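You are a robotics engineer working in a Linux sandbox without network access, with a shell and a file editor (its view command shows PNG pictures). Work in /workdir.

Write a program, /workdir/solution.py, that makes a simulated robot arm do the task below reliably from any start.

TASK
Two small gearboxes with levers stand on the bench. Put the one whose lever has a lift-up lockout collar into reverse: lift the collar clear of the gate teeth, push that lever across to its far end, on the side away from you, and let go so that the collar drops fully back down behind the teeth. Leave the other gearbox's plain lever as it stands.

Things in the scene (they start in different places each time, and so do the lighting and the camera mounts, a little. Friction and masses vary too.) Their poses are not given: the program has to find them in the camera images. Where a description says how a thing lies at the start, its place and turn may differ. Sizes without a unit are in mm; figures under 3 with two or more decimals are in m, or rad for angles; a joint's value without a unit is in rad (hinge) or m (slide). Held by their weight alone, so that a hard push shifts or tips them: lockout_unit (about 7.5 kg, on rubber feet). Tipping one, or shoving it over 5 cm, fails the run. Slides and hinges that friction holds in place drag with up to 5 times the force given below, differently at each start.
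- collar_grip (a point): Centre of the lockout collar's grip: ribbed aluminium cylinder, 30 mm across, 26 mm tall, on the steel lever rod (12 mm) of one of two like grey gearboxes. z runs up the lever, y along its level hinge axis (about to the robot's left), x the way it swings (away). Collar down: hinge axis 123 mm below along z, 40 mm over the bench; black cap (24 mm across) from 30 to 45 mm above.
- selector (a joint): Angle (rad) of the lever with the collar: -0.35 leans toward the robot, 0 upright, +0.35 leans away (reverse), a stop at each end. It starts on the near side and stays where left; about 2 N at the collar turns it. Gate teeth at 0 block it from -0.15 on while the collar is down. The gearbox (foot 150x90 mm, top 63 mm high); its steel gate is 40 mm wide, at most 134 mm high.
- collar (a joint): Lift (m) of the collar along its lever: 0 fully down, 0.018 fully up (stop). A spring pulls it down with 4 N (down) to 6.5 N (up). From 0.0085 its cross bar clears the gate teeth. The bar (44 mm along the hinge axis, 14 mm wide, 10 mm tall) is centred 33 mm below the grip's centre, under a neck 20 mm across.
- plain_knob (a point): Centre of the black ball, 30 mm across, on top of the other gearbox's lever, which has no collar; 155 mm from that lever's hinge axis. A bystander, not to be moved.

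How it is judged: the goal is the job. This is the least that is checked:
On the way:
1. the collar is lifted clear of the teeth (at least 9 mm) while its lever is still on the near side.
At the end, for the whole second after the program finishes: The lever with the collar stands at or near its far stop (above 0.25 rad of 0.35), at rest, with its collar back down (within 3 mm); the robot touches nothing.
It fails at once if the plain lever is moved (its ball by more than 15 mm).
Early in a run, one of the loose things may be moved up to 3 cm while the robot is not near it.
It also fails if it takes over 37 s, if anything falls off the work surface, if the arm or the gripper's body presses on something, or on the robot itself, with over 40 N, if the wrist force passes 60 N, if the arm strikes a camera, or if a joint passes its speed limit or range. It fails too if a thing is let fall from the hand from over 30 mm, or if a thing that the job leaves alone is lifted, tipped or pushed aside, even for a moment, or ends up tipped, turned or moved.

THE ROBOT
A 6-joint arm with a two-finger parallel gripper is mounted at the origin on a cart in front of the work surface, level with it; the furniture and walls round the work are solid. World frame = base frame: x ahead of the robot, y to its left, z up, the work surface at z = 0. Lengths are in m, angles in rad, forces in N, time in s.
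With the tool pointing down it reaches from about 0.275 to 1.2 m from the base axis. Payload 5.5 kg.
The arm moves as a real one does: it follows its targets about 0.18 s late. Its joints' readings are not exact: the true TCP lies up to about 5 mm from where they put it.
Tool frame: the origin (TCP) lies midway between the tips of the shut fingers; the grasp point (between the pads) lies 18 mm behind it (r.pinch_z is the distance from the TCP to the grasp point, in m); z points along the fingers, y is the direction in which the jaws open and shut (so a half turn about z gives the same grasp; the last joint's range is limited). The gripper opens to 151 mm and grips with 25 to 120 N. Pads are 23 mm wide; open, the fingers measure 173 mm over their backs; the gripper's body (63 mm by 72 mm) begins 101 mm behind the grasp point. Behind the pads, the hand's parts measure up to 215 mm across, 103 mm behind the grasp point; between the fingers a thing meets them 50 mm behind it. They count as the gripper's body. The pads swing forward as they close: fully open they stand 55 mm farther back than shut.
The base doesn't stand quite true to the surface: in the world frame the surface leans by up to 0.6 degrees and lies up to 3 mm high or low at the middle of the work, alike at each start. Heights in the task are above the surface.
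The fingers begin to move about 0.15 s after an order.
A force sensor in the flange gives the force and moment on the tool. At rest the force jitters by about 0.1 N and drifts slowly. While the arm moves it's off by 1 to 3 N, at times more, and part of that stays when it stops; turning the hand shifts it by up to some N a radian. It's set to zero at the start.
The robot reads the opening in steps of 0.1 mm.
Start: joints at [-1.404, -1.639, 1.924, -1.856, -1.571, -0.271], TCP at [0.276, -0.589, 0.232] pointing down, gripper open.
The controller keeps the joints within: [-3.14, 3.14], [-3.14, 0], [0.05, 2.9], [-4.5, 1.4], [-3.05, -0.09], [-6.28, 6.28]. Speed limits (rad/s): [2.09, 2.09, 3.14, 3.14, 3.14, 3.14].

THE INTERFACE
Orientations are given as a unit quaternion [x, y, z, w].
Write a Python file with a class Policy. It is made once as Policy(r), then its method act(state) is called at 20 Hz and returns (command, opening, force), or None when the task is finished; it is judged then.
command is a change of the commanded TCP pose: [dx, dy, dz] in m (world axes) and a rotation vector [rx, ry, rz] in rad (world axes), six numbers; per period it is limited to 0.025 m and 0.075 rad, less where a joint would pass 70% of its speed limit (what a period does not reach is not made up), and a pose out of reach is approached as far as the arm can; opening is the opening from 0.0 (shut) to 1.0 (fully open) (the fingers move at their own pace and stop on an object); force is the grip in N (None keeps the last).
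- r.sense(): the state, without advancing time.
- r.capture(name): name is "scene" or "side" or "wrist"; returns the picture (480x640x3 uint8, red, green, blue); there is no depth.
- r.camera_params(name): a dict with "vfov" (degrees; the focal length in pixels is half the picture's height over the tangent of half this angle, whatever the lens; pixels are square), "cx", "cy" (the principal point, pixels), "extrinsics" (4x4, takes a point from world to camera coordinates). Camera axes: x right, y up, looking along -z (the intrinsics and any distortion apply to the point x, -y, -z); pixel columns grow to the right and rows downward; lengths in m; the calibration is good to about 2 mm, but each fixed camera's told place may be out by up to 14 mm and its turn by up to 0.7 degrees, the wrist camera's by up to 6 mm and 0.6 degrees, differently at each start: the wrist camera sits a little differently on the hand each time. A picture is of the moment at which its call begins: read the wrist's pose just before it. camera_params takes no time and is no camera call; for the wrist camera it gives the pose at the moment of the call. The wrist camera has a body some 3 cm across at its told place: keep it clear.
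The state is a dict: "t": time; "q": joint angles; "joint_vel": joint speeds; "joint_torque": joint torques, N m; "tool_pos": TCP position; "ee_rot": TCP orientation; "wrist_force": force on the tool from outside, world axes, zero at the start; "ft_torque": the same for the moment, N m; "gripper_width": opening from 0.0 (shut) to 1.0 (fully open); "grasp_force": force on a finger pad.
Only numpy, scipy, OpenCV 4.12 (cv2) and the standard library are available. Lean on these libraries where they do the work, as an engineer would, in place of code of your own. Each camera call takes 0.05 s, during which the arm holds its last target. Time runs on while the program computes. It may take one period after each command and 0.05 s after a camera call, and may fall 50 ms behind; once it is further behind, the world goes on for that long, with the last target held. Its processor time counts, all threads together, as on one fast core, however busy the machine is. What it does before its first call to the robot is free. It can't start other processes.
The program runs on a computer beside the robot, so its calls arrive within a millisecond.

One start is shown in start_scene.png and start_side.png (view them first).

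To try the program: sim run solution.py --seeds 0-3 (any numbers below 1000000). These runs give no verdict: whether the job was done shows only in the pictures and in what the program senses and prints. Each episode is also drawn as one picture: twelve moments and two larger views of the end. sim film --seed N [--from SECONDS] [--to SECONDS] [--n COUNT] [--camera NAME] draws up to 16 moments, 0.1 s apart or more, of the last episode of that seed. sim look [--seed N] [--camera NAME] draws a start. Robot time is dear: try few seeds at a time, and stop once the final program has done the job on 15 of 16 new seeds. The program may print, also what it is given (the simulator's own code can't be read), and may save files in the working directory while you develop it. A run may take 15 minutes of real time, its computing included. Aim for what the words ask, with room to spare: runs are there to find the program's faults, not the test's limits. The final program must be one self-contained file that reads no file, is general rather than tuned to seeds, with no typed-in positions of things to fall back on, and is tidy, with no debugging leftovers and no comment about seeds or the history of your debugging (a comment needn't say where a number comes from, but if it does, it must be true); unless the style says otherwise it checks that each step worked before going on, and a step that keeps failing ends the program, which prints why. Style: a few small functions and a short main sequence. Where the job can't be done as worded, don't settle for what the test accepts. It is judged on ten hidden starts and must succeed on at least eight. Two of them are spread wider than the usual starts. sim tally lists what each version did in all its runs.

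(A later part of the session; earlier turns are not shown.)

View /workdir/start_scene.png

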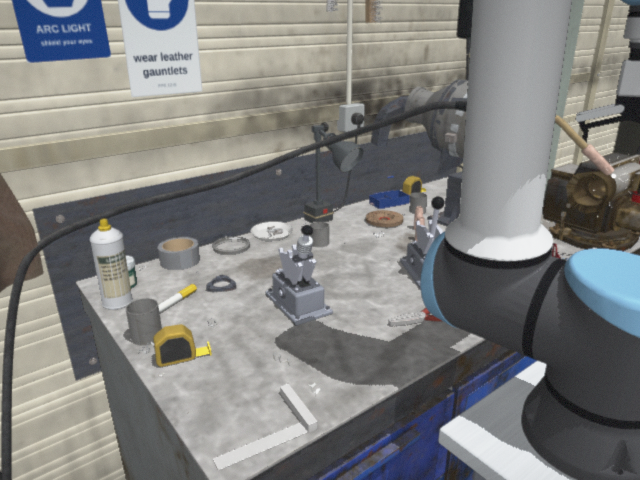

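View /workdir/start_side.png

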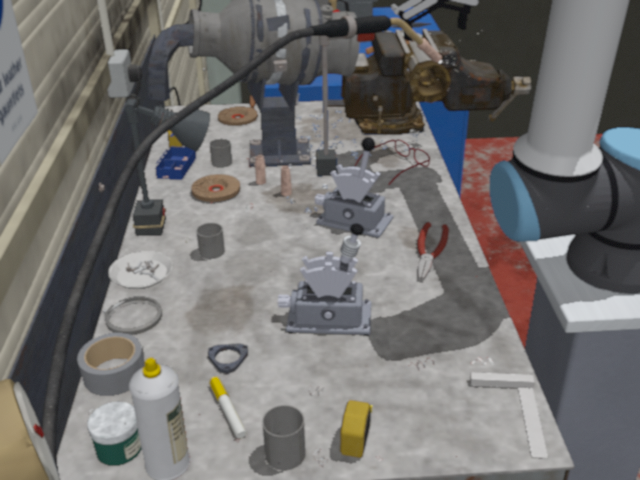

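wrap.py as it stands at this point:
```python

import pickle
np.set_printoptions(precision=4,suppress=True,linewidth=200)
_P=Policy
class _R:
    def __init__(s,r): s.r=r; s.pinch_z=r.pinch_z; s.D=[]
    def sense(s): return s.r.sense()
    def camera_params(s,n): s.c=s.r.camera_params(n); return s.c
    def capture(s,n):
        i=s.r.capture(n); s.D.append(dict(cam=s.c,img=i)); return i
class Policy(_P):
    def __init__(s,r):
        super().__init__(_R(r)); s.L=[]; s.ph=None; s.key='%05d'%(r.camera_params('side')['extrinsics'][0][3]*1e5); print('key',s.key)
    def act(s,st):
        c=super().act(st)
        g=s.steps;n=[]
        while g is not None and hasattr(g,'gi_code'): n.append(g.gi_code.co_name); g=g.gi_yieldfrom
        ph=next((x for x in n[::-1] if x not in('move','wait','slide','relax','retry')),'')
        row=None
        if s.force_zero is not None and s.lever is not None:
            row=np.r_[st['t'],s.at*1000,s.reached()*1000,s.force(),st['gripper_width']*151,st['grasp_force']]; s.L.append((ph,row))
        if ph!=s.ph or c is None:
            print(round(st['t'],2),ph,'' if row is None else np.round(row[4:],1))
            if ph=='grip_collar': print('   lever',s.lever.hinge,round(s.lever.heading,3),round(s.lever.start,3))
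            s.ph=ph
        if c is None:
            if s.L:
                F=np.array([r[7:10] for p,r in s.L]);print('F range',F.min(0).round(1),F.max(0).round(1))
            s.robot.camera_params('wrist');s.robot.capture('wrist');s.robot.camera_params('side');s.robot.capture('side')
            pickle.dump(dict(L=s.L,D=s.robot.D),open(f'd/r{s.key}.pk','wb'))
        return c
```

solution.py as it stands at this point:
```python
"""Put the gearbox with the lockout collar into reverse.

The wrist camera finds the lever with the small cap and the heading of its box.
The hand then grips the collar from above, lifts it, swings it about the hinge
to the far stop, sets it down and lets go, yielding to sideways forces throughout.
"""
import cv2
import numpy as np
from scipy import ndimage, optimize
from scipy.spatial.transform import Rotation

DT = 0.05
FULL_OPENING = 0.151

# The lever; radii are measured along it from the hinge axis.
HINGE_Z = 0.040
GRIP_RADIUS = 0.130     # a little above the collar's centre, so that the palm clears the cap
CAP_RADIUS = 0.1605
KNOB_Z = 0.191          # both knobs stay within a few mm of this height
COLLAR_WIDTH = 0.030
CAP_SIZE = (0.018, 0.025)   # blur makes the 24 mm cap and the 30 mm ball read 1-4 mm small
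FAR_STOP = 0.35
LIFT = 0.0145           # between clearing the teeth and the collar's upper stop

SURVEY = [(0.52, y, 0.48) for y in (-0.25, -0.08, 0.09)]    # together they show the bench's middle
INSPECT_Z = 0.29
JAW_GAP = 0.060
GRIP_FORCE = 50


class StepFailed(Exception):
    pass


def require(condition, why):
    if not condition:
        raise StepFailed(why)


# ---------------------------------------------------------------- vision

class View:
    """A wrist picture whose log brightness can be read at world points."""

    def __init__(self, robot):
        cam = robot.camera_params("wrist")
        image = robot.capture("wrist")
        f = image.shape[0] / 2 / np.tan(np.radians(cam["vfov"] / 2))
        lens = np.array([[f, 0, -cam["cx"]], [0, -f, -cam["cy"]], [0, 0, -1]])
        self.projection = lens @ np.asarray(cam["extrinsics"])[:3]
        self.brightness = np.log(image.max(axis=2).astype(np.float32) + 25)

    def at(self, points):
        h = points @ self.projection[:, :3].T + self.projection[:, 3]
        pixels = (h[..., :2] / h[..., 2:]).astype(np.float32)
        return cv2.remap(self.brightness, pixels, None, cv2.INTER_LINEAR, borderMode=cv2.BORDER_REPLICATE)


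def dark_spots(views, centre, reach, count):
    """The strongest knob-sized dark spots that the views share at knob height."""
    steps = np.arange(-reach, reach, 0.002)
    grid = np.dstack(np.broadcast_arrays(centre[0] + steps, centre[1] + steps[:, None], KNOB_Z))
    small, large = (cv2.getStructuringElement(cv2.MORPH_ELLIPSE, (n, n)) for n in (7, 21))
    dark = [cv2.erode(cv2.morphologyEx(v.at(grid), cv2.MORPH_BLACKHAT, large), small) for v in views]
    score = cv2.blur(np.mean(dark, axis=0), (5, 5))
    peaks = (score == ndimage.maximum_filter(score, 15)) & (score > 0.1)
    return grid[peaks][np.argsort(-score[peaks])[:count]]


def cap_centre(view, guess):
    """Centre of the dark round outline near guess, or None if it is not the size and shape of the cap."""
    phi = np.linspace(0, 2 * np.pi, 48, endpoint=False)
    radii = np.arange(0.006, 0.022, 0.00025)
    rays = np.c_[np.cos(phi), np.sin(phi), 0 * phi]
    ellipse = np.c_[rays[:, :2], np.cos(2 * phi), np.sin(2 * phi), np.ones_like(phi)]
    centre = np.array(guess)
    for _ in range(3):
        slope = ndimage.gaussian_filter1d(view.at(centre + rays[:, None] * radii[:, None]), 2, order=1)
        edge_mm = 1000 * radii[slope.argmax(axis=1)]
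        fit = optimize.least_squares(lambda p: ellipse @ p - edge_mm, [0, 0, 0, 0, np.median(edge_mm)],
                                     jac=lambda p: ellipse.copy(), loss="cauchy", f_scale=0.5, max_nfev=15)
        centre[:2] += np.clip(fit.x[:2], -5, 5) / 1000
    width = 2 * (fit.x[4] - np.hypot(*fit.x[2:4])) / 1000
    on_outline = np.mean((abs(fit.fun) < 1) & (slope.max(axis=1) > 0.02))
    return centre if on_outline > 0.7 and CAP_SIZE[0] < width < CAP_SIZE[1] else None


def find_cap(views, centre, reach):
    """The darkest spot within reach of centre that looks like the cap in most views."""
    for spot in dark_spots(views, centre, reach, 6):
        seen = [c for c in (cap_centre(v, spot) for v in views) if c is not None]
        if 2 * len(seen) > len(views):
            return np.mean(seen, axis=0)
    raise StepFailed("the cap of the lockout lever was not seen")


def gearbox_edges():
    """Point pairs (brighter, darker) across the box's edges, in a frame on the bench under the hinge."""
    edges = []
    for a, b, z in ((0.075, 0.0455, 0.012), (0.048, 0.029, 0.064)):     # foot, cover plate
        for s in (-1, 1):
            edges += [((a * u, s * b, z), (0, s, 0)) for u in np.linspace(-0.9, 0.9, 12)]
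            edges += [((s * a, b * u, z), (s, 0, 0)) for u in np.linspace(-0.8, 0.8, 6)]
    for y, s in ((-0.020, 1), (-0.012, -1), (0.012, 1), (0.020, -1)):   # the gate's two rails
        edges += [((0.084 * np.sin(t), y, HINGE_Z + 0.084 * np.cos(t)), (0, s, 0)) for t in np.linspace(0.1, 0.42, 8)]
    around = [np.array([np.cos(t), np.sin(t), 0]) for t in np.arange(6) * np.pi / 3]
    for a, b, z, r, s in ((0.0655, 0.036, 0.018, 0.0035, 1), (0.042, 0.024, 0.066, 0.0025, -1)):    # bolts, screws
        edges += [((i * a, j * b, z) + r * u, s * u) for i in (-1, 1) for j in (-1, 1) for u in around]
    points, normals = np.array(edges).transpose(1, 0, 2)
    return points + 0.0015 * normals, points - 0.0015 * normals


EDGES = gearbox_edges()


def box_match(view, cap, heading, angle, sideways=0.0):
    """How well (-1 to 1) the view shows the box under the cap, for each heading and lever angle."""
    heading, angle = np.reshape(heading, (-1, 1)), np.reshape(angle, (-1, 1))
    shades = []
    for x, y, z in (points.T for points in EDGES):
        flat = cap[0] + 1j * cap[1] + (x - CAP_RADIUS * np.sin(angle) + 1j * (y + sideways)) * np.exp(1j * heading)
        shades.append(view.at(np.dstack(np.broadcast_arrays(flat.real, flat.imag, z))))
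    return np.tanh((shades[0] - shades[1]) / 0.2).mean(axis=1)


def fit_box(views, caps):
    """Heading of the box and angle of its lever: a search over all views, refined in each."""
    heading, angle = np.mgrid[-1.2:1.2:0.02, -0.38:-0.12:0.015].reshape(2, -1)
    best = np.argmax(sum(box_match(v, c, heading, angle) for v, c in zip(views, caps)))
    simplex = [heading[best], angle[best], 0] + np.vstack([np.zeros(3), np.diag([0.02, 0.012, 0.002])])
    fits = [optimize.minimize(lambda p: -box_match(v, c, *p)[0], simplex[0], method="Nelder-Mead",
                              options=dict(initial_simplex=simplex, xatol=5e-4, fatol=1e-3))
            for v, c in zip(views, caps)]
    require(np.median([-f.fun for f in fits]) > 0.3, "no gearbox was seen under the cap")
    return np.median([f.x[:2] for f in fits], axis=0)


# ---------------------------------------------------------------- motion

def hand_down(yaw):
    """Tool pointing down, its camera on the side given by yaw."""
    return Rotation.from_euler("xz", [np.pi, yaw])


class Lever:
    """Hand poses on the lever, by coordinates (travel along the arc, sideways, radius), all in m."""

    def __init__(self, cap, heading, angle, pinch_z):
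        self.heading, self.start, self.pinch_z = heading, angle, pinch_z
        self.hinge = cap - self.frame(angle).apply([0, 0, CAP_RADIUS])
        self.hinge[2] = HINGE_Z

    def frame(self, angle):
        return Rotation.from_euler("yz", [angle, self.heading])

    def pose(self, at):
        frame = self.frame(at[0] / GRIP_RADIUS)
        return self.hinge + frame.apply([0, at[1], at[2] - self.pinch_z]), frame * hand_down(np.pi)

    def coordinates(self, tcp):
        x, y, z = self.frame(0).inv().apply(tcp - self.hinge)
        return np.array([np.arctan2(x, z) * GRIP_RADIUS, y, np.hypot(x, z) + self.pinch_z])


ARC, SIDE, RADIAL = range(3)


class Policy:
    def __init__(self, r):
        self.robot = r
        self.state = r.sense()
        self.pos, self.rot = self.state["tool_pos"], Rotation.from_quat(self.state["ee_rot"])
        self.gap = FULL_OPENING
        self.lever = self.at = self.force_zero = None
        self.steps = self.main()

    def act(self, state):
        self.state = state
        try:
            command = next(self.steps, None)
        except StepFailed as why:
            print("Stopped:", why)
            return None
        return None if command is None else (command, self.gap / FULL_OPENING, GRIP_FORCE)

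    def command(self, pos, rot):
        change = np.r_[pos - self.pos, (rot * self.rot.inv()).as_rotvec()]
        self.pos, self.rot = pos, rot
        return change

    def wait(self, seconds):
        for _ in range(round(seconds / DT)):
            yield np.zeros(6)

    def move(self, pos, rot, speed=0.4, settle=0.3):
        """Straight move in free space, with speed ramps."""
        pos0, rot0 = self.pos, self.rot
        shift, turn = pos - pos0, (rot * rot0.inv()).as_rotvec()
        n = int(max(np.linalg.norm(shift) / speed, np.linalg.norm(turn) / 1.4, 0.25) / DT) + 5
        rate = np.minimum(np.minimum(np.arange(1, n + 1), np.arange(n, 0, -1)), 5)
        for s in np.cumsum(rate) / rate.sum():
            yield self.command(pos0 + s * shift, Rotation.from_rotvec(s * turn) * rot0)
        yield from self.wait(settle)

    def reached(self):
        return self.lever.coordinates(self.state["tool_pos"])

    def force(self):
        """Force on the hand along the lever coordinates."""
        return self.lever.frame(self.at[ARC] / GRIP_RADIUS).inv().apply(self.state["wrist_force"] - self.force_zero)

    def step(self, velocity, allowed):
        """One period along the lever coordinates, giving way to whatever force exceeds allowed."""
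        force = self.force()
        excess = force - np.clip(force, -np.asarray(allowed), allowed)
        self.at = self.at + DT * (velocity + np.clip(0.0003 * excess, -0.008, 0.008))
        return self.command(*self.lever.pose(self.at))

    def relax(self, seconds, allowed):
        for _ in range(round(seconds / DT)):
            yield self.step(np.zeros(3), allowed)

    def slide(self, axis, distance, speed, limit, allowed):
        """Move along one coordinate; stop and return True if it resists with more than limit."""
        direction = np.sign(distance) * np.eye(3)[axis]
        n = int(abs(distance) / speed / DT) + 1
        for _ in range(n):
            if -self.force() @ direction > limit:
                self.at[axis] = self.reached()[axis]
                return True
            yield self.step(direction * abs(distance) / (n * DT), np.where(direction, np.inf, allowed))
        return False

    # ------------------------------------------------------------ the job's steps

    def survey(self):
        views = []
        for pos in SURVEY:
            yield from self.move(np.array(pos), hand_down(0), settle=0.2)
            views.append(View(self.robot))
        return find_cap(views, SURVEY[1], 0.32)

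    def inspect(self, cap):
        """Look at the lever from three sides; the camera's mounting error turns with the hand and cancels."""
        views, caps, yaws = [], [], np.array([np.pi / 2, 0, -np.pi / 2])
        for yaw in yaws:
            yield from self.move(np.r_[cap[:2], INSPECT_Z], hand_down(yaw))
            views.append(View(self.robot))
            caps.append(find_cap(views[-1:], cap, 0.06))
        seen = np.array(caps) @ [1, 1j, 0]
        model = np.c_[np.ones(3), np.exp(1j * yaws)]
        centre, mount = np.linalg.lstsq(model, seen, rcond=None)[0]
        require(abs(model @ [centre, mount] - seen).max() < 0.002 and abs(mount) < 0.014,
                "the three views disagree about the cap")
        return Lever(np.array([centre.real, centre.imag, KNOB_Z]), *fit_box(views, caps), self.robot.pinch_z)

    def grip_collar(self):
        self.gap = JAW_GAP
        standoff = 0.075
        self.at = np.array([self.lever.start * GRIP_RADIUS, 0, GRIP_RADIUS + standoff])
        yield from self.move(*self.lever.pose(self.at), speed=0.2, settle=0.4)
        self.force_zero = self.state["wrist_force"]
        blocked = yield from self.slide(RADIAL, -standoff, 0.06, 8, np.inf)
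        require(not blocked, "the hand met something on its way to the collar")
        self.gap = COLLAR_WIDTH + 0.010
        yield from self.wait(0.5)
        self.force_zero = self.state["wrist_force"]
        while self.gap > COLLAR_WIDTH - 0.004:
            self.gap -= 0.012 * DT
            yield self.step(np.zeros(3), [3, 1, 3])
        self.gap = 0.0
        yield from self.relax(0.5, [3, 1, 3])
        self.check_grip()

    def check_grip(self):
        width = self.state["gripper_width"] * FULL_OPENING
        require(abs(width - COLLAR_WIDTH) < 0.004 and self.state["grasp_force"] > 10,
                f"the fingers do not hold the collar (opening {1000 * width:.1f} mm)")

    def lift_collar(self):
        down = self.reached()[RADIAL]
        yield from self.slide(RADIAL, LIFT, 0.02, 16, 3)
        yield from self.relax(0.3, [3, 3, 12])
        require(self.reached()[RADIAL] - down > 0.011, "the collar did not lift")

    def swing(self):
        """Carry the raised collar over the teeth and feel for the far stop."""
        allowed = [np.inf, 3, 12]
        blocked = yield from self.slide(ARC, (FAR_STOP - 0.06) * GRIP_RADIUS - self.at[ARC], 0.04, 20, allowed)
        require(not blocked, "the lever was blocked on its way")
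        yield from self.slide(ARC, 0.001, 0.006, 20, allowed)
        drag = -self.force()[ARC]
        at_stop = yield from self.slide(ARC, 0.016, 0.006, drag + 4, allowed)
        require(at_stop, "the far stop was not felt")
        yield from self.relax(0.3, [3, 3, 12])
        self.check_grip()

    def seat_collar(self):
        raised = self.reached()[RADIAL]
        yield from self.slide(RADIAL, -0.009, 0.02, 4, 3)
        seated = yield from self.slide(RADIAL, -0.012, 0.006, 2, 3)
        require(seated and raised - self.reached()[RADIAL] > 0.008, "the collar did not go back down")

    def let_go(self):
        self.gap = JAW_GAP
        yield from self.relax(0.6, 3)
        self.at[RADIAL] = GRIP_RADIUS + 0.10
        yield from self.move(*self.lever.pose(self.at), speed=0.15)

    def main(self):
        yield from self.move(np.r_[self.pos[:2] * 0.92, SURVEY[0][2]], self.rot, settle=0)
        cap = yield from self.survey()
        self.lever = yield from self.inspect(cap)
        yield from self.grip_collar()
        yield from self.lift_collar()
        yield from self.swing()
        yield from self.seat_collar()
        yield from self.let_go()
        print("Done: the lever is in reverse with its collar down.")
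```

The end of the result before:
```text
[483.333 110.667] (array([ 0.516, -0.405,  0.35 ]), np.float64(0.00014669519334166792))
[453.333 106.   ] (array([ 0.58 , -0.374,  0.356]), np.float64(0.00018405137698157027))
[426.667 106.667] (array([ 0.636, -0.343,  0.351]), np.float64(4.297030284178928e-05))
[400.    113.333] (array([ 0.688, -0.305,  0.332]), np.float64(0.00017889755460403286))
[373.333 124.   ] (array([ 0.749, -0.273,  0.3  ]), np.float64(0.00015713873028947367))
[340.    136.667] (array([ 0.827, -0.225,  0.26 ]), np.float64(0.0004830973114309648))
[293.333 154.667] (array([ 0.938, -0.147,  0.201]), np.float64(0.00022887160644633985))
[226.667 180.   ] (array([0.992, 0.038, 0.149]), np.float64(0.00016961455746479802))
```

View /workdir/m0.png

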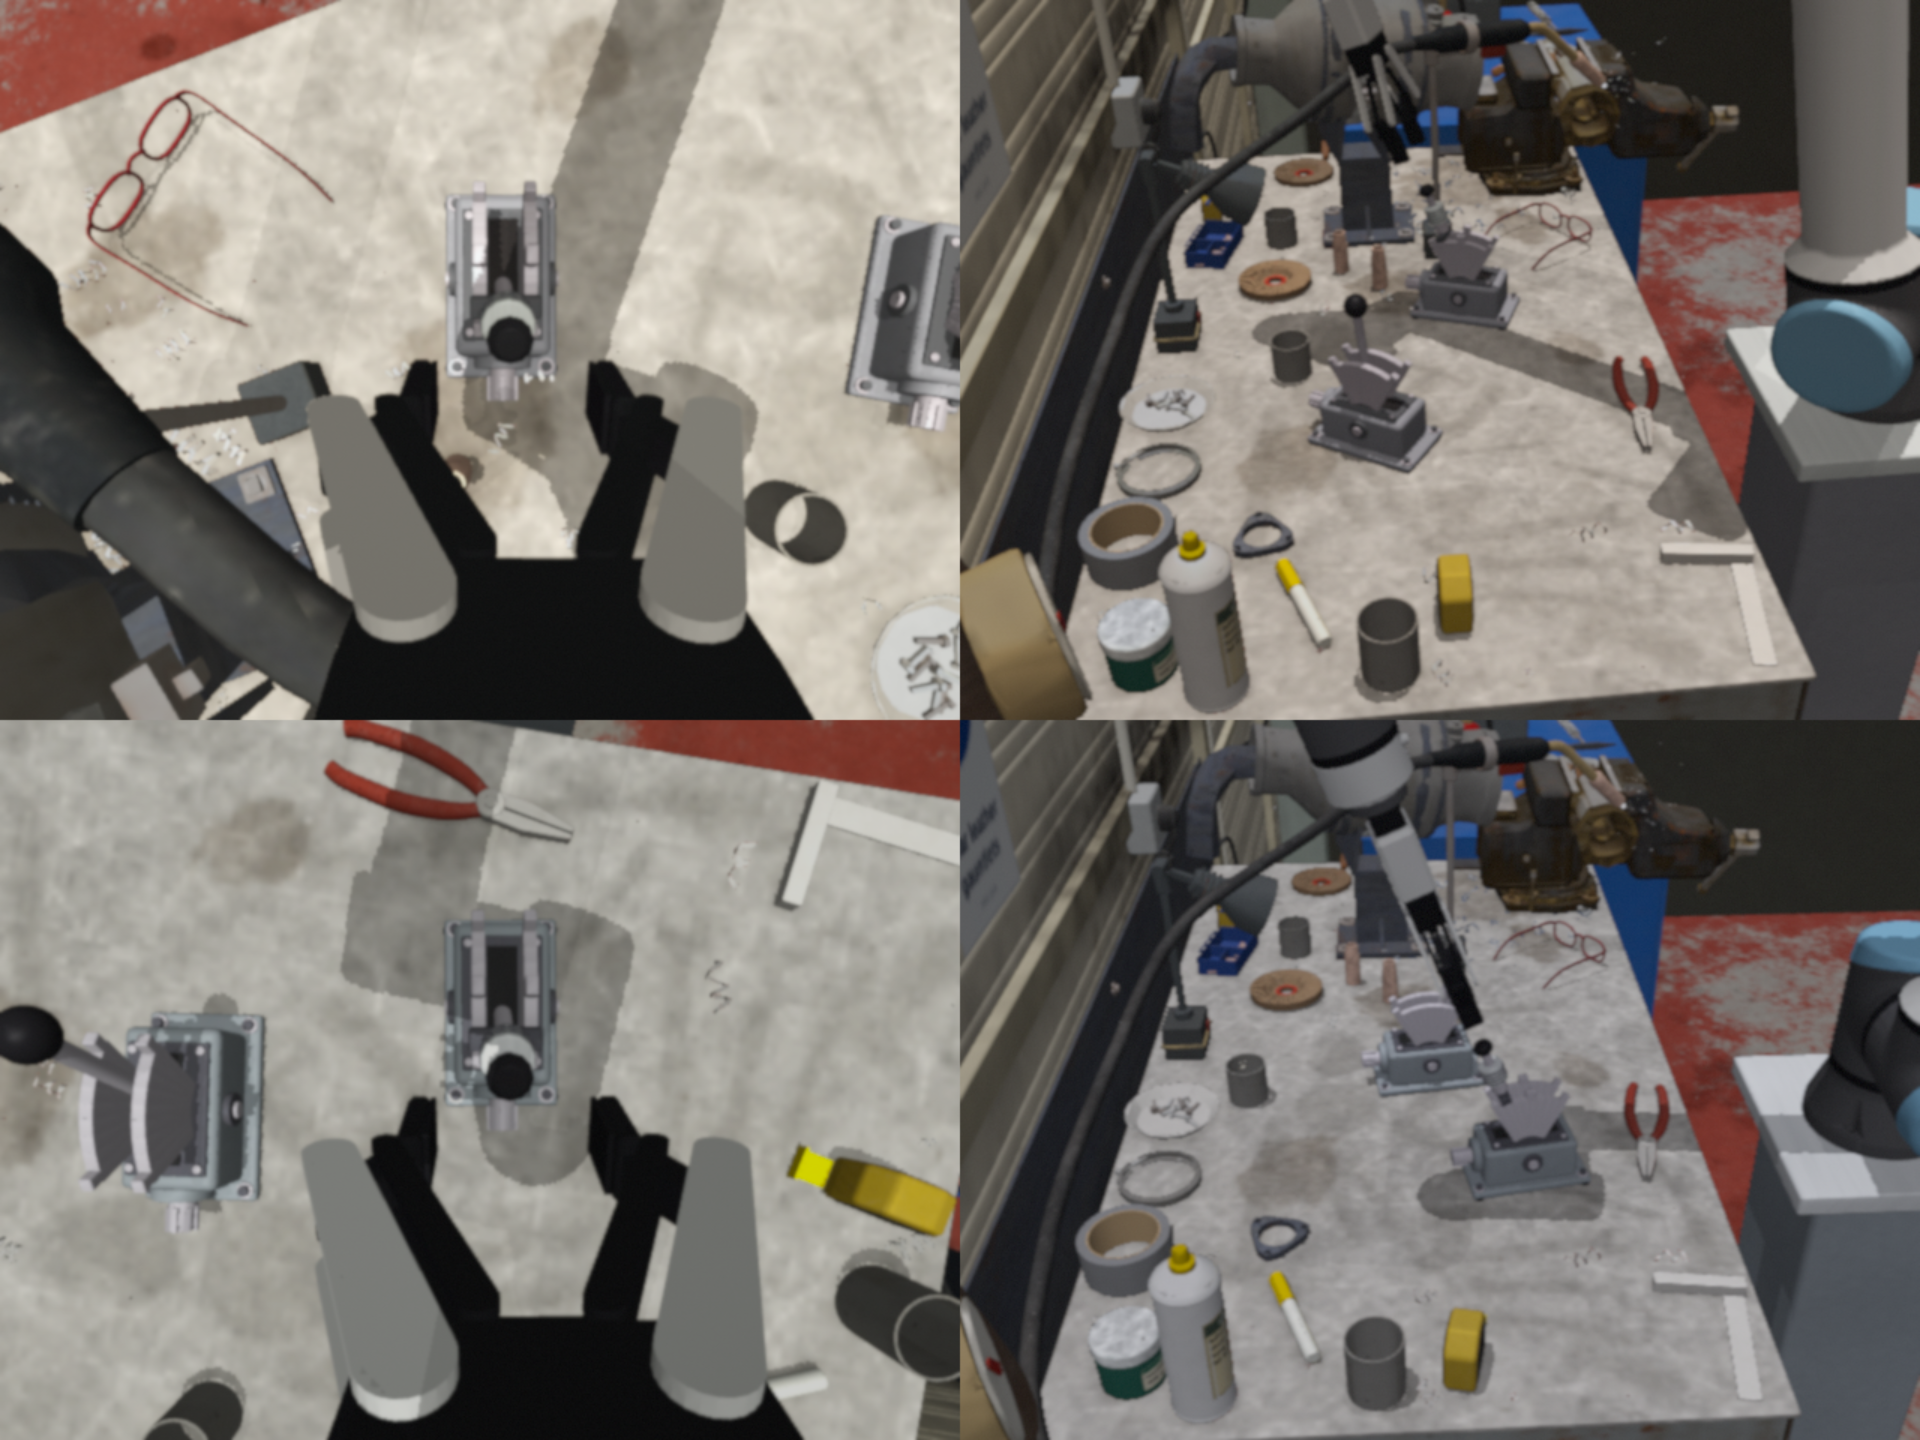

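```bash
cd /workdir; python3 -c "
import pickle,numpy as np
np.set_printoptions(precision=1,suppress=True,linewidth=200)
for p,r in pickle.load(open('d/r55184.pk','rb'))['L'][95::6]: print(p[:5],r[[0,4,5,6,7,8,9]])
"
python3 - <<'E'
s=open('solution.py').read()
def rep(a,b):
    global s
    assert s.count(a)==1,a
    s=s.replace(a,b)
rep("(-0.25, -0.08, 0.09)","(-0.22, -0.05, 0.12)")
rep("INSPECT_Z = 0.29","INSPECT_Z = 0.33")
rep("SURVEY[1], 0.32)","SURVEY[1], 0.36)")
rep("self.heading, self.start, self.pinch_z = heading, angle, pinch_z","self.cap, self.heading, self.start, self.pinch_z = cap, heading, angle, pinch_z")
a=s.index("    def move(self");b=s.index("    def reached")
s=s[:a]+'''    def glide(self, pos, rot, speed=0.4):
        """Command a straight path through free space, with speed ramps."""
        pos0, rot0 = self.pos, self.rot
        shift, turn = pos - pos0, (rot * rot0.inv()).as_rotvec()
        seconds = np.hypot(np.linalg.norm(shift) / speed, np.linalg.norm(turn) / 1.45)
        n = int(max(seconds, 0.25) / DT) + 5
        rate = np.minimum(np.minimum(np.arange(1, n + 1), np.arange(n, 0, -1)), 5)
        for s in np.cumsum(rate) / rate.sum():
            yield self.command(pos0 + s * shift, Rotation.from_rotvec(s * turn) * rot0)

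    def move(self, pos, rot, speed=0.4):
        """Glide to a pose and make up any part of the path that the controller cut."""
        for _ in range(3):
            yield from self.glide(pos, rot, speed)
            for _ in range(12):
                yield np.zeros(6)
                actual = self.state["tool_pos"], Rotation.from_quat(self.state["ee_rot"])
                if np.linalg.norm(actual[0] - pos) < 0.0007 and (actual[1] * rot.inv()).magnitude() < 0.005:
                    return
            self.pos, self.rot = actual
        raise StepFailed("the arm did not reach its target")

'''+s[b:]
rep("hand_down(0), settle=0.2)","hand_down(0))")
rep('''speed=0.2, settle=0.4)
''','''speed=0.25)
        yield from self.wait(0.1)
''')
rep("-standoff, 0.06, 8,","-standoff, 0.06, 10,")
rep("require(abs(width - COLLAR_WIDTH) < 0.004 and","require(COLLAR_WIDTH - 0.005 < width < COLLAR_WIDTH + 0.002 and")
rep('''        yield from self.relax(0.3, [3, 3, 12])
        require(self.reached()[RADIAL] - down > 0.011, "the collar did not lift")''','''        yield from self.relax(0.3, [3, 3, MAX_PULL])
        require(self.reached()[RADIAL] - down > 0.011 and self.force()[RADIAL] < -2,
                "the collar did not come up against its spring")''')
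rep("allowed = [np.inf, 3, 12]","allowed = [np.inf, 3, MAX_PULL]")
rep("self.relax(0.3, [3, 3, 12])","self.relax(0.3, [3, 3, MAX_PULL])")
rep("GRIP_FORCE = 50\n","GRIP_FORCE = 50\nMAX_PULL = 14           # well above the spring's force: the collar is on its upper stop\n")
rep("LIFT, 0.02, 16, 3)","LIFT, 0.02, MAX_PULL, 3)")
a=s.index("    def seat_collar")
s=s[:a]+'''    def seat_collar(self):
        """Lower the collar until the spring's pull on the hand turns into a push."""
        raised, limit = self.reached()[RADIAL], self.force()[RADIAL] + 8
        yield from self.slide(RADIAL, -0.009, 0.02, limit, 3)
        seated = yield from self.slide(RADIAL, -0.012, 0.006, limit, 3)
        require(seated and raised - self.reached()[RADIAL] > LIFT - 0.004, "the collar did not go back down")

    def let_go(self):
        """Open the fingers and withdraw to stand upright above the box."""
        self.gap = JAW_GAP
        yield from self.relax(0.6, 3)
        require(self.state["gripper_width"] * FULL_OPENING > JAW_GAP - 0.005, "the fingers did not open")
        yield from self.glide(*self.lever.pose(self.at + [0, 0, 0.02]), speed=0.1)
        yield from self.move(*self.lever.pose([0, self.at[SIDE], GRIP_RADIUS + 0.09]), speed=0.15)
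        self.at = None

    def take_hold(self):
        """Find the lever and grip its collar; if that fails, back off and try once more."""
        for last_try in (False, True):
            try:
                cap = self.lever.cap if self.lever else (yield from self.survey())
                self.lever = yield from self.inspect(cap)
                return (yield from self.grip_collar())
            except StepFailed as why:
                if last_try:
                    raise
                print("Trying again:", why)
                if self.at is not None:
                    yield from self.let_go()
                self.gap = FULL_OPENING

    def main(self):
        yield from self.glide(np.r_[self.pos[:2] * 0.92, SURVEY[0][2]], self.rot)    # up, clear of the clutter
        yield from self.take_hold()
        yield from self.lift_collar()
        yield from self.swing()
        yield from self.seat_collar()
        yield from self.let_go()
        print("Done: the lever is in reverse with its collar down.")
'''
rep('''        self.at = np.array([self.lever.start * GRIP_RADIUS, 0, GRIP_RADIUS + standoff])
        yield from self.move(*self.lever.pose(self.at), speed=0.25)
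        yield from self.wait(0.1)
        self.force_zero = self.state["wrist_force"]
''','''        above = np.array([self.lever.start * GRIP_RADIUS, 0, GRIP_RADIUS + standoff])
        yield from self.move(*self.lever.pose(above), speed=0.25)
        yield from self.wait(0.1)
        self.at, self.force_zero = above, self.state["wrist_force"]
''')
open('solution.py','w').write(s)
w=open('wrap.py').read()
w=w.replace("s.force_zero is not None and s.lever is not None","s.at is not None").replace("'move',","'move','glide',")
open('wrap.py','w').write(w)
E
cat solution.py wrap.py > dev.py; sim run dev.py --seeds 10-13
```

```text
swing [ 16.1 -24.8   0.2 144.3  -4.8  -2.2  -6.2]
swing [ 16.4 -13.7   0.2 144.1  -3.8  -0.3  -6.3]
swing [ 16.7  -1.8   0.3 144.1  -2.8   0.9  -6.5]
swing [ 17.   10.1   0.5 144.   -1.5   2.8  -6.4]
swing [ 17.3  22.1   0.6 144.   -1.6   4.   -6.4]
swing [ 17.6  34.    0.7 144.   -0.2   5.2  -6.3]
swing [ 17.9  38.1   0.9 144.   -0.6   4.2  -7. ]
swing [ 18.2  39.9   1.  144.1  -0.7   4.   -6.8]
swing [ 18.5  41.7   1.  144.1   0.1   3.6  -6.7]
swing [ 18.8  43.5   1.1 144.1  -0.2   3.7  -7. ]
swing [ 19.1  45.3   1.1 144.1  -0.3   3.3  -7. ]
swing [ 19.4  46.9   1.2 144.1  -3.5   3.5  -6.4]
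swing [ 19.7  46.7   1.2 144.1   2.2   3.6  -6.6]
seat_ [ 20.   46.6   1.2 142.6   3.8   2.9  -5.9]
seat_ [ 20.3  46.7   1.2 136.9   3.4   2.4  -5.5]
seat_ [ 20.6  46.7   1.1 134.2   3.3   3.   -4.7]
seat_ [ 20.9  46.7   1.1 132.4   3.3   2.1  -4.2]
seat_ [ 21.2  46.7   1.1 130.7   2.9   2.7  -3.5]
let_g [ 21.5  46.8   1.1 129.2   0.7   3.8   3. ]
let_g [ 21.8  47.1   0.9 129.2   3.8   0.2  -0.2]
let_g [ 22.1  47.2   0.9 129.3   4.4   0.4  -1. ]
let_g [ 22.4  47.1   1.  137.9   3.7   0.7  -1.8]
let_g [ 22.7  47.3   0.9 176.8   3.7   0.2  -1.1]
let_g [ 23.   47.4   0.8 217.7   3.8   0.4  -0.8]
main [ 23.3  47.3   0.9 229.6   3.6  -0.1  -0.5]
seed 10: ran (25.45 s, 0.05 s of it while the program computed)
  peaks (forces smoothed over 0.04 s; joint_speed as a share of its limit): {'wrist_N': 10.25, 'joint_speed': 0.46}
  printed:
    key 54643
    0.0 main 
    0.85 survey 
    4.85 inspect 
    9.9 grip_collar 
       lever [0.5019 0.0476 0.04  ] -0.119 -0.208
    15.35 lift_collar [-27.   -0.  130.6  -0.6   0.3   2.3  27.3  50. ]
    16.4 swing [-27.2  -0.  144.7   3.7  -1.   -6.5  27.2  50.7]
    20.0 seat_collar [ 45.    0.4 144.4   0.6   2.7  -6.9  27.2  50.8]
    21.85 let_go [ 45.1   0.3 128.9  -2.2   3.1   3.6  27.2  51.8]
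    Done: the lever is in reverse with its collar down.
    24.05 main 
    F range [-9.2 -1.5 -7.9] [3.7 3.4 8.7]
seed 11: ran (25.55 s)
  peaks (forces smoothed over 0.04 s; joint_speed as a share of its limit): {'wrist_N': 10.28, 'joint_speed': 0.46}
  printed:
    key 57446
    0.0 main 
    0.85 survey 
    4.85 inspect 
    9.9 grip_collar 
       lever [0.4787 0.1199 0.04  ] -0.134 -0.247
    15.35 lift_collar [-31.9   0.1 130.5   0.1  -0.1   1.6  27.3  50.1]
    16.4 swing [-32.5   0.  144.5   1.5  -0.3  -6.4  27.2  50.7]
    20.15 seat_collar [ 45.3   0.4 144.3   2.4   2.9  -4.5  27.2  50.7]
    21.9 let_go [ 45.4   0.5 129.2  -0.8   3.1   5.6  27.2  51.7]
    Done: the lever is in reverse with its collar down.
    24.15 main 
    F range [-6.4 -1.2 -6.5] [3.9 3.9 9.1]
seed 12: ran (25.14 s, 0.09 s of it while the program computed)
  peaks (forces smoothed over 0.04 s; joint_speed as a share of its limit): {'wrist_N': 10.98, 'joint_speed': 0.45}
  printed:
    key 57875
    0.0 main 
    0.85 survey 
    4.85 inspect 
    9.9 grip_collar 
       lever [0.6391 0.1349 0.04  ] 0.212 -0.213
    15.19 lift_collar [-27.6  -0.2 130.6  -0.6  -1.6   1.7  27.3  50. ]
    16.24 swing [-27.8  -0.2 144.7   3.3  -2.9  -6.5  27.2  50.7]
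    19.74 seat_collar [ 44.4   0.7 144.3   0.7   2.9  -6.5  27.2  50.9]
    21.54 let_go [ 44.4   0.7 129.   -1.8   3.3   2.7  27.2  51.9]
    Done: the lever is in reverse with its collar down.
    23.74 main 
    F range [-9.6 -3.5 -7.4] [3.3 4.5 8.5]
seed 13: ran (25.6 s, 0.05 s of it while the program computed)
  peaks (forces smoothed over 0.04 s; joint_speed as a share of its limit): {'wrist_N': 12.08, 'joint_speed': 0.48}
  printed:
    key 56945
    0.0 main 
    0.85 survey 
    4.85 inspect 
    9.95 grip_collar 
       lever [ 0.5438 -0.0371  0.04  ] -0.069 -0.204
    15.4 lift_collar [-26.5  -0.1 130.6  -0.9  -0.9   1.4  27.2  50. ]
    16.45 swing [-26.7  -0.1 144.7   2.8  -2.5  -7.2  27.2  50.7]
    20.15 seat_collar [ 45.4   0.7 144.2   2.2   2.8  -7.   27.1  50.8]
    21.95 let_go [ 45.5   0.6 128.9  -0.1   3.6   2.6  27.2  51.8]
    Done: the lever is in reverse with its collar down.
    24.2 main 
    F range [-8.  -3.1 -7.8] [5.1 4.8 8.9]
seed 10 drawn, picture: /workdir/pics/film_13_10.png
seed 11 drawn, picture: /workdir/pics/film_13_11.png
seed 12 drawn, picture: /workdir/pics/film_13_12.png
seed 13 drawn, picture: /workdir/pics/film_13_13.png
4 run
```

```bash
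cd /workdir; cat > chk.py <<'E'
import pickle,glob,sys,cv2,numpy as np
import solution as S
np.set_printoptions(precision=4,suppress=True,linewidth=200)
class R:
    def __init__(s,d,g=1,gam=1,n=0): s.d=d;s.g=g;s.gam=gam;s.n=n
    def camera_params(s,n): return s.d['cam']
    def capture(s,n): return np.clip(255*s.g*(s.d['img']/255)**s.gam+np.random.randn(480,640,3)*s.n,0,255).astype(np.uint8)
tiles=[]
for k in sys.argv[1:]:
    D=pickle.load(open(f'd/r{k}.pk','rb'))['D']
    for g,gam,n in((1,1,0),(.45,1,3),(1.6,1,3),(1,.6,3)):
      try:
        V=[S.View(R(d,g,gam,n)) for d in D[:6]]
        c=S.find_cap(V[:3],S.SURVEY[1],.36);C=[S.find_cap([v],c,.06) for v in V[3:]]
        seen=np.array(C)@[1,1j,0];M=np.c_[np.ones(3),np.exp(1j*np.array([np.pi/2,0,-np.pi/2]))];x=np.linalg.lstsq(M,seen,rcond=None)[0]
        h,a=S.fit_box(V[3:],C)
        print(k,g,gam,x,'res',abs(M@x-seen).max().round(4),round(h,3),round(a,3),np.array([S.box_match(v,c,h,a)[0] for v,c in zip(V[3:],C)]))
      except S.StepFailed as e: print(k,g,gam,e)
    v=S.View(R(D[-1]));hin=np.r_[c[:2]-.1605*np.sin(a)*np.array([np.cos(h),np.sin(h)]),.11]
    p=v.projection@np.r_[hin,1];u,w=(p[:2]/p[2]).astype(int)
    tiles.append(cv2.resize(D[-1]['img'][w-70:w+70,u-70:u+70],(476,476),interpolation=cv2.INTER_CUBIC))
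while len(tiles)%4: tiles.append(tiles[0]*0)
cv2.imwrite('m0.png',np.vstack([np.hstack(tiles[i:i+4]) for i in range(0,len(tiles),4)])[...,::-1])
E
python3 chk.py 54643 57446 57875 56945
```

View /workdir/m0.png

```text
54643 1 1 [ 0.4689+0.0515j -0.0042+0.0042j] res 0.0001 -0.119 -0.208 [0.123  0.2045 0.4967]
54643 0.45 1 [ 0.4689+0.0515j -0.0042+0.0042j] res 0.0001 -0.117 -0.209 [0.1025 0.1964 0.4556]
54643 1.6 1 [ 0.4689+0.0515j -0.0042+0.0042j] res 0.0001 -0.121 -0.208 [0.0902 0.1407 0.3671]
54643 1 0.6 [ 0.4689+0.0515j -0.0042+0.0042j] res 0.0001 -0.12 -0.209 [0.0946 0.1476 0.3866]
57446 1 1 [ 0.4398+0.1252j -0.0059-0.0046j] res 0.0001 -0.134 -0.247 [0.245  0.5825 0.4626]
57446 0.45 1 [ 0.4398+0.1252j -0.0059-0.0046j] res 0.0001 -0.135 -0.25 [0.1963 0.5372 0.3917]
57446 1.6 1 [ 0.4398+0.1252j -0.0059-0.0045j] res 0.0001 -0.133 -0.245 [0.2134 0.4379 0.3191]
57446 1 0.6 [ 0.4398+0.1252j -0.0058-0.0045j] res 0.0001 -0.136 -0.248 [0.1743 0.4647 0.3426]
57875 1 1 [ 0.6059+0.1277j -0.0002+0.0004j] res 0.0001 0.212 -0.213 [0.1061 0.2736 0.3269]
57875 0.45 1 [ 0.6059+0.1277j -0.0002+0.0004j] res 0.0001 0.215 -0.214 [0.1109 0.2547 0.2839]
57875 1.6 1 no gearbox was seen under the cap
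57875 1 0.6 [ 0.6059+0.1277j -0.0002+0.0004j] res 0.0001 0.215 -0.215 [0.0883 0.2277 0.2361]
56945 1 1 [ 0.5113-0.0348j -0.0003-0.0052j] res 0.0001 -0.069 -0.204 [0.0376 0.252  0.2516]
56945 0.45 1 [ 0.5113-0.0348j -0.0003-0.0052j] res 0.0 -0.071 -0.203 [0.032  0.2213 0.2388]
56945 1.6 1 [ 0.5113-0.0348j -0.0003-0.0052j] res 0.0001 -0.071 -0.206 [0.0372 0.156  0.1939]
56945 1 0.6 [ 0.5113-0.0348j -0.0003-0.0052j] res 0.0001 -0.068 -0.202 [0.0523 0.1971 0.1854]
```

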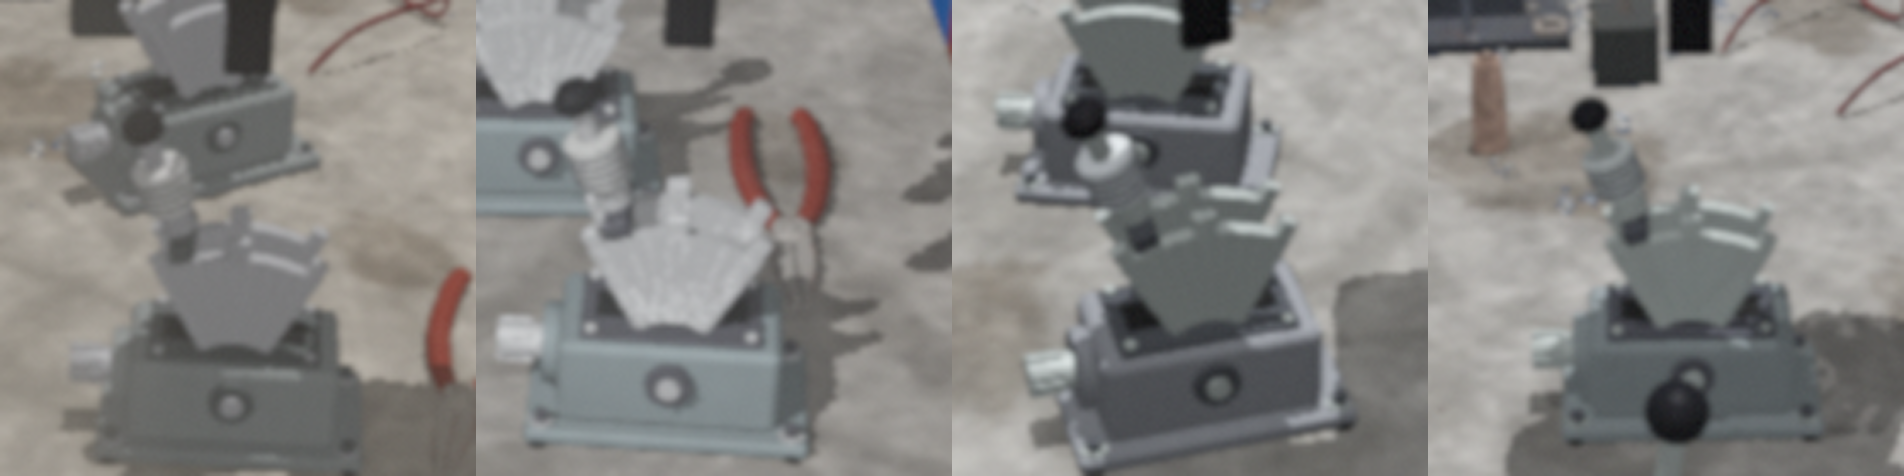

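```bash
cd /workdir; python3 - <<'E'
s=open('solution.py').read()
def rep(a,b):
    global s
    assert s.count(a)==1,a
    s=s.replace(a,b)
a=s.index("def fit_box");b=s.index("# ---------------------------------------------------------------- motion")
s=s[:a]+'''def fit_box(views, caps):
    """Heading of the box and angle of its lever: a search over all views, refined in each.

    Each view may show the box a little to the side, as neither the bench nor the camera is quite true.
    """
    heading, angle = np.mgrid[-1.2:1.2:0.025, -0.38:-0.12:0.015].reshape(2, -1)
    sideways = np.array([-0.0025, 0, 0.0025])
    scores = np.array([[box_match(v, c, heading, angle, s) for s in sideways] for v, c in zip(views, caps)])
    best = scores.max(axis=1).sum(axis=0).argmax()
    fits = []
    for view, cap, score in zip(views, caps, scores):
        start = np.array([heading[best], angle[best], sideways[score[:, best].argmax()]])
        simplex = np.vstack([start, start + np.diag([0.02, 0.012, 0.001])])
        fits.append(optimize.minimize(lambda p: -box_match(view, cap, *p)[0], start, method="Nelder-Mead",
                                      options=dict(initial_simplex=simplex, xatol=5e-4, fatol=1e-3)))
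    require(np.median([-f.fun for f in fits]) > 0.22, "no gearbox was seen under the cap")
    return np.median([f.x[:2] for f in fits], axis=0)


'''+s[b:]
rep("angle, sideways=0.0)","angle, sideways)")
open('solution.py','w').write(s)
c=open('chk.py').read()
c=c.replace("import solution as S","""import types,time
S=types.ModuleType('S');exec(open('solution.py').read().replace('    require(np.median([-f.fun','    m=scores.max(1).mean(0);global INFO;INFO=(round(m[best],2),round(m[(abs(heading-heading[best])>.12)|(abs(angle-angle[best])>.05)].max(),2),*[np.r_[f.x,-f.fun].round(3) for f in fits])\\n    require(np.median([-f.fun'),S.__dict__)""").replace("np.array([S.box_match(v,c,h,a)[0] for v,c in zip(V[3:],C)])","*S.INFO").replace("k,g,gam,x,'res'","k,g,gam")
open('chk.py','w').write(c)
E
time python3 chk.py 54643 57446 57875 56945 55184 55245
```

```text
54643 1 1 0.0001 -0.118 -0.209 0.44 0.29 [-0.118 -0.192  0.003  0.53 ] [-0.118 -0.215  0.003  0.55 ] [-0.12  -0.209 -0.001  0.517]
54643 0.45 1 0.0001 -0.118 -0.209 0.38 0.26 [-0.123 -0.192  0.004  0.474] [-0.118 -0.216  0.002  0.493] [-0.114 -0.209 -0.001  0.46 ]
54643 1.6 1 0.0001 -0.12 -0.209 0.34 0.23 [-0.12  -0.194  0.003  0.421] [-0.117 -0.211  0.002  0.417] [-0.122 -0.209 -0.001  0.389]
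54643 1 0.6 0.0001 -0.119 -0.207 0.33 0.22 [-0.119 -0.192  0.003  0.406] [-0.118 -0.213  0.002  0.415] [-0.119 -0.207 -0.001  0.383]
57446 1 1 0.0001 -0.134 -0.247 0.48 0.25 [-0.146 -0.247  0.003  0.471] [-0.134 -0.251  0.     0.602] [-0.131 -0.237 -0.001  0.558]
57446 0.45 1 0.0001 -0.137 -0.248 0.44 0.24 [-0.146 -0.248  0.003  0.422] [-0.133 -0.251  0.     0.544] [-0.137 -0.238 -0.001  0.515]
57446 1.6 1 0.0001 -0.133 -0.245 0.35 0.18 [-0.148 -0.245  0.003  0.311] [-0.131 -0.25   0.     0.448] [-0.133 -0.237 -0.001  0.45 ]
57446 1 0.6 0.0001 -0.135 -0.248 0.36 0.2 [-0.144 -0.248  0.003  0.356] [-0.135 -0.252  0.     0.474] [-0.133 -0.239 -0.001  0.424]
57875 1 1 0.0001 0.213 -0.214 0.41 0.27 [ 0.208 -0.207  0.004  0.483] [ 0.213 -0.226  0.002  0.514] [ 0.215 -0.214 -0.002  0.462]
57875 0.45 1 0.0001 0.216 -0.213 0.38 0.25 [ 0.211 -0.206  0.004  0.464] [ 0.217 -0.226  0.002  0.482] [ 0.216 -0.213 -0.002  0.448]
57875 1.6 1 0.0001 0.209 -0.221 0.24 0.19 [ 0.21  -0.207  0.004  0.321] [ 0.209 -0.229  0.002  0.271] [ 0.207 -0.221 -0.001  0.247]
57875 1 0.6 0.0001 0.214 -0.214 0.33 0.22 [ 0.21  -0.207  0.004  0.391] [ 0.214 -0.226  0.002  0.407] [ 0.216 -0.214 -0.002  0.373]
56945 1 1 0.0001 -0.07 -0.204 0.35 0.22 [-0.07  -0.204  0.004  0.41 ] [-0.071 -0.226  0.001  0.512] [-0.065 -0.202 -0.003  0.456]
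56945 0.45 1 0.0001 -0.069 -0.205 0.32 0.2 [-0.069 -0.205  0.004  0.369] [-0.067 -0.225  0.001  0.472] [-0.072 -0.202 -0.002  0.406]
56945 1.6 1 0.0001 -0.072 -0.205 0.25 0.15 [-0.072 -0.205  0.004  0.306] [-0.073 -0.226  0.002  0.363] [-0.059 -0.2   -0.002  0.282]
56945 1 0.6 0.0001 -0.065 -0.205 0.26 0.17 [-0.065 -0.205  0.004  0.312] [-0.065 -0.226  0.001  0.405] [-0.062 -0.202 -0.003  0.338]
55184 1 1 0.0001 -0.382 -0.197 0.51 0.31 [-0.382 -0.189  0.003  0.642] [-0.382 -0.207  0.002  0.565] [-0.376 -0.197 -0.001  0.558]
55184 0.45 1 0.0001 -0.381 -0.198 0.47 0.29 [-0.382 -0.191  0.003  0.59 ] [-0.381 -0.206  0.002  0.517] [-0.377 -0.198 -0.001  0.522]
55184 1.6 1 0.0 -0.381 -0.195 0.37 0.25 [-0.381 -0.192  0.003  0.504] [-0.385 -0.205  0.002  0.432] [-0.371 -0.195 -0.001  0.41 ]
55184 1 0.6 0.0 -0.382 -0.197 0.4 0.26 [-0.382 -0.19   0.003  0.514] [-0.384 -0.207  0.002  0.459] [-0.376 -0.197 -0.001  0.452]
55245 1 1 0.0 0.164 -0.315 0.49 0.31 [ 0.159 -0.307  0.003  0.511] [ 0.164 -0.324  0.002  0.615] [ 0.174 -0.315 -0.001  0.541]
55245 0.45 1 0.0 0.164 -0.317 0.46 0.29 [ 0.161 -0.308  0.003  0.478] [ 0.164 -0.325  0.002  0.584] [ 0.173 -0.317 -0.001  0.505]
55245 1.6 1 0.0001 0.16 -0.315 0.38 0.25 [ 0.155 -0.307  0.003  0.427] [ 0.16  -0.322  0.002  0.494] [ 0.174 -0.315 -0.001  0.43 ]
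55245 1 0.6 0.0 0.165 -0.317 0.39 0.24 [ 0.163 -0.31   0.003  0.42 ] [ 0.165 -0.325  0.002  0.497] [ 0.173 -0.317 -0.001  0.439]

real	0m20.757s
user	0m19.364s
sys	0m4.980s
```

```bash
cd /workdir; cat solution.py wrap.py > dev.py; cat >> dev.py <<'E'
_i=_P.inspect
def _bad(s,cap):
    first=s.lever is None
    L=yield from _i(s,cap)
    if first: L.hinge=L.hinge+L.frame(L.start).apply([-.034,0,.005])
    return L
_P.inspect=_bad
E
sim run dev.py --seeds 14; sim run solution.py --seeds 100-107
```

```text
seed 14: ran (27.45 s, 0.1 s of it while the program computed)
  peaks (forces smoothed over 0.04 s; joint_speed as a share of its limit): {'wrist_N': 4.01, 'joint_speed': 0.49}
  printed:
    key 58010
    0.0 main 
    0.85 survey 
    4.85 inspect 
    9.95 grip_collar 
       lever [ 0.6092 -0.042   0.0362] 0.316 -0.258
    Trying again: the fingers do not hold the collar (opening 0.0 mm)
    15.25 let_go [-33.6   0.  130.   -0.1  -0.5  -0.3   0.    0. ]
    17.4 inspect 
    Stopped: the arm did not reach its target
    26.05 main 
    F range [-1.  -1.5 -1.9] [1.1 0.7 0.9]
seed 14 drawn, picture: /workdir/pics/film_14_14.png
1 run
seed 100: ran (25.45 s, 0.25 s of it while the program computed)
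  peaks (forces smoothed over 0.04 s; joint_speed as a share of its limit): {'wrist_N': 11.02, 'joint_speed': 0.45}
  printed:
    Done: the lever is in reverse with its collar down.
seed 101: ran (25.72 s, 0.17 s of it while the program computed)
  peaks (forces smoothed over 0.04 s; joint_speed as a share of its limit): {'wrist_N': 10.52, 'joint_speed': 0.5}
  printed:
    Done: the lever is in reverse with its collar down.
seed 102: ran (25.4 s, 0.2 s of it while the program computed)
  peaks (forces smoothed over 0.04 s; joint_speed as a share of its limit): {'wrist_N': 10.19, 'joint_speed': 0.48}
  printed:
    Done: the lever is in reverse with its collar down.
seed 103: ran (26.02 s, 0.12 s of it while the program computed)
  peaks (forces smoothed over 0.04 s; joint_speed as a share of its limit): {'wrist_N': 9.89, 'joint_speed': 0.49}
  printed:
    Done: the lever is in reverse with its collar down.
seed 104: ran (25.6 s, 0.2 s of it while the program computed)
  peaks (forces smoothed over 0.04 s; joint_speed as a share of its limit): {'wrist_N': 12.66, 'joint_speed': 0.46}
  printed:
    Done: the lever is in reverse with its collar down.
seed 105: ran (25.51 s, 0.21 s of it while the program computed)
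  peaks (forces smoothed over 0.04 s; joint_speed as a share of its limit): {'wrist_N': 12.77, 'joint_speed': 0.45}
  printed:
    Done: the lever is in reverse with its collar down.
seed 106: ran (26.07 s, 0.17 s of it while the program computed)
  peaks (forces smoothed over 0.04 s; joint_speed as a share of its limit): {'wrist_N': 11.45, 'joint_speed': 0.49}
  printed:
    Done: the lever is in reverse with its collar down.
seed 107: ran (25.48 s, 0.18 s of it while the program computed)
  peaks (forces smoothed over 0.04 s; joint_speed as a share of its limit): {'wrist_N': 11.05, 'joint_speed': 0.45}
  printed:
    Done: the lever is in reverse with its collar down.
seed 100 drawn, picture: /workdir/pics/film_22_100.png
seed 101 drawn, picture: /workdir/pics/film_22_101.png
seed 102 drawn, picture: /workdir/pics/film_22_102.png
seed 103 drawn, picture: /workdir/pics/film_22_103.png
seed 104 drawn, picture: /workdir/pics/film_22_104.png
seed 105 drawn, picture: /workdir/pics/film_22_105.png
seed 106 drawn, picture: /workdir/pics/film_22_106.png
seed 107 drawn, picture: /workdir/pics/film_22_107.png
8 run
```

```bash
cd /workdir; python3 - <<'E'
s=open('solution.py').read()
def rep(a,b):
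    global s
    assert s.count(a)==1,a
    s=s.replace(a,b)
rep('''        for yaw in yaws:
''','''        if self.lever:      # coming from the grip, turn back so that the wrist does not wind up
            yaws = -yaws
        for yaw in yaws:
''')
rep("-standoff, 0.06, 10,","-standoff, 0.07, 10,")
rep("self.gap -= 0.012 * DT","self.gap -= 0.015 * DT")
rep("self.relax(0.6, 3)","self.relax(0.5, 3)")
open('solution.py','w').write(s)
E
tail -8 dev.py | sed -n '/^_i=/,$p' > inj.py; cat solution.py wrap.py inj.py > dev.py; sim run dev.py --seeds 14
```

```text
seed 14: ran (16.7 s, 0.1 s of it while the program computed)
  peaks (forces smoothed over 0.04 s; joint_speed as a share of its limit): {'wrist_N': 2.65, 'joint_speed': 0.47}
  printed:
    key 58010
    0.0 main 
    0.85 survey 
    4.85 inspect 
    9.95 grip_collar 
       lever [ 0.6092 -0.042   0.0362] 0.316 -0.258
    Trying again: the fingers do not hold the collar (opening 0.0 mm)
    14.8 let_go [-33.6   0.  130.   -0.   -0.2  -0.1   0.    0. ]
    Stopped: the fingers did not open
    15.3 main [-33.6   0.  130.    0.1  -0.1   0.1  54.3   0. ]
    F range [-0.7 -0.6 -0.9] [0.6 0.7 0.8]
seed 14 drawn, picture: /workdir/pics/film_23_14.png
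1 run
```

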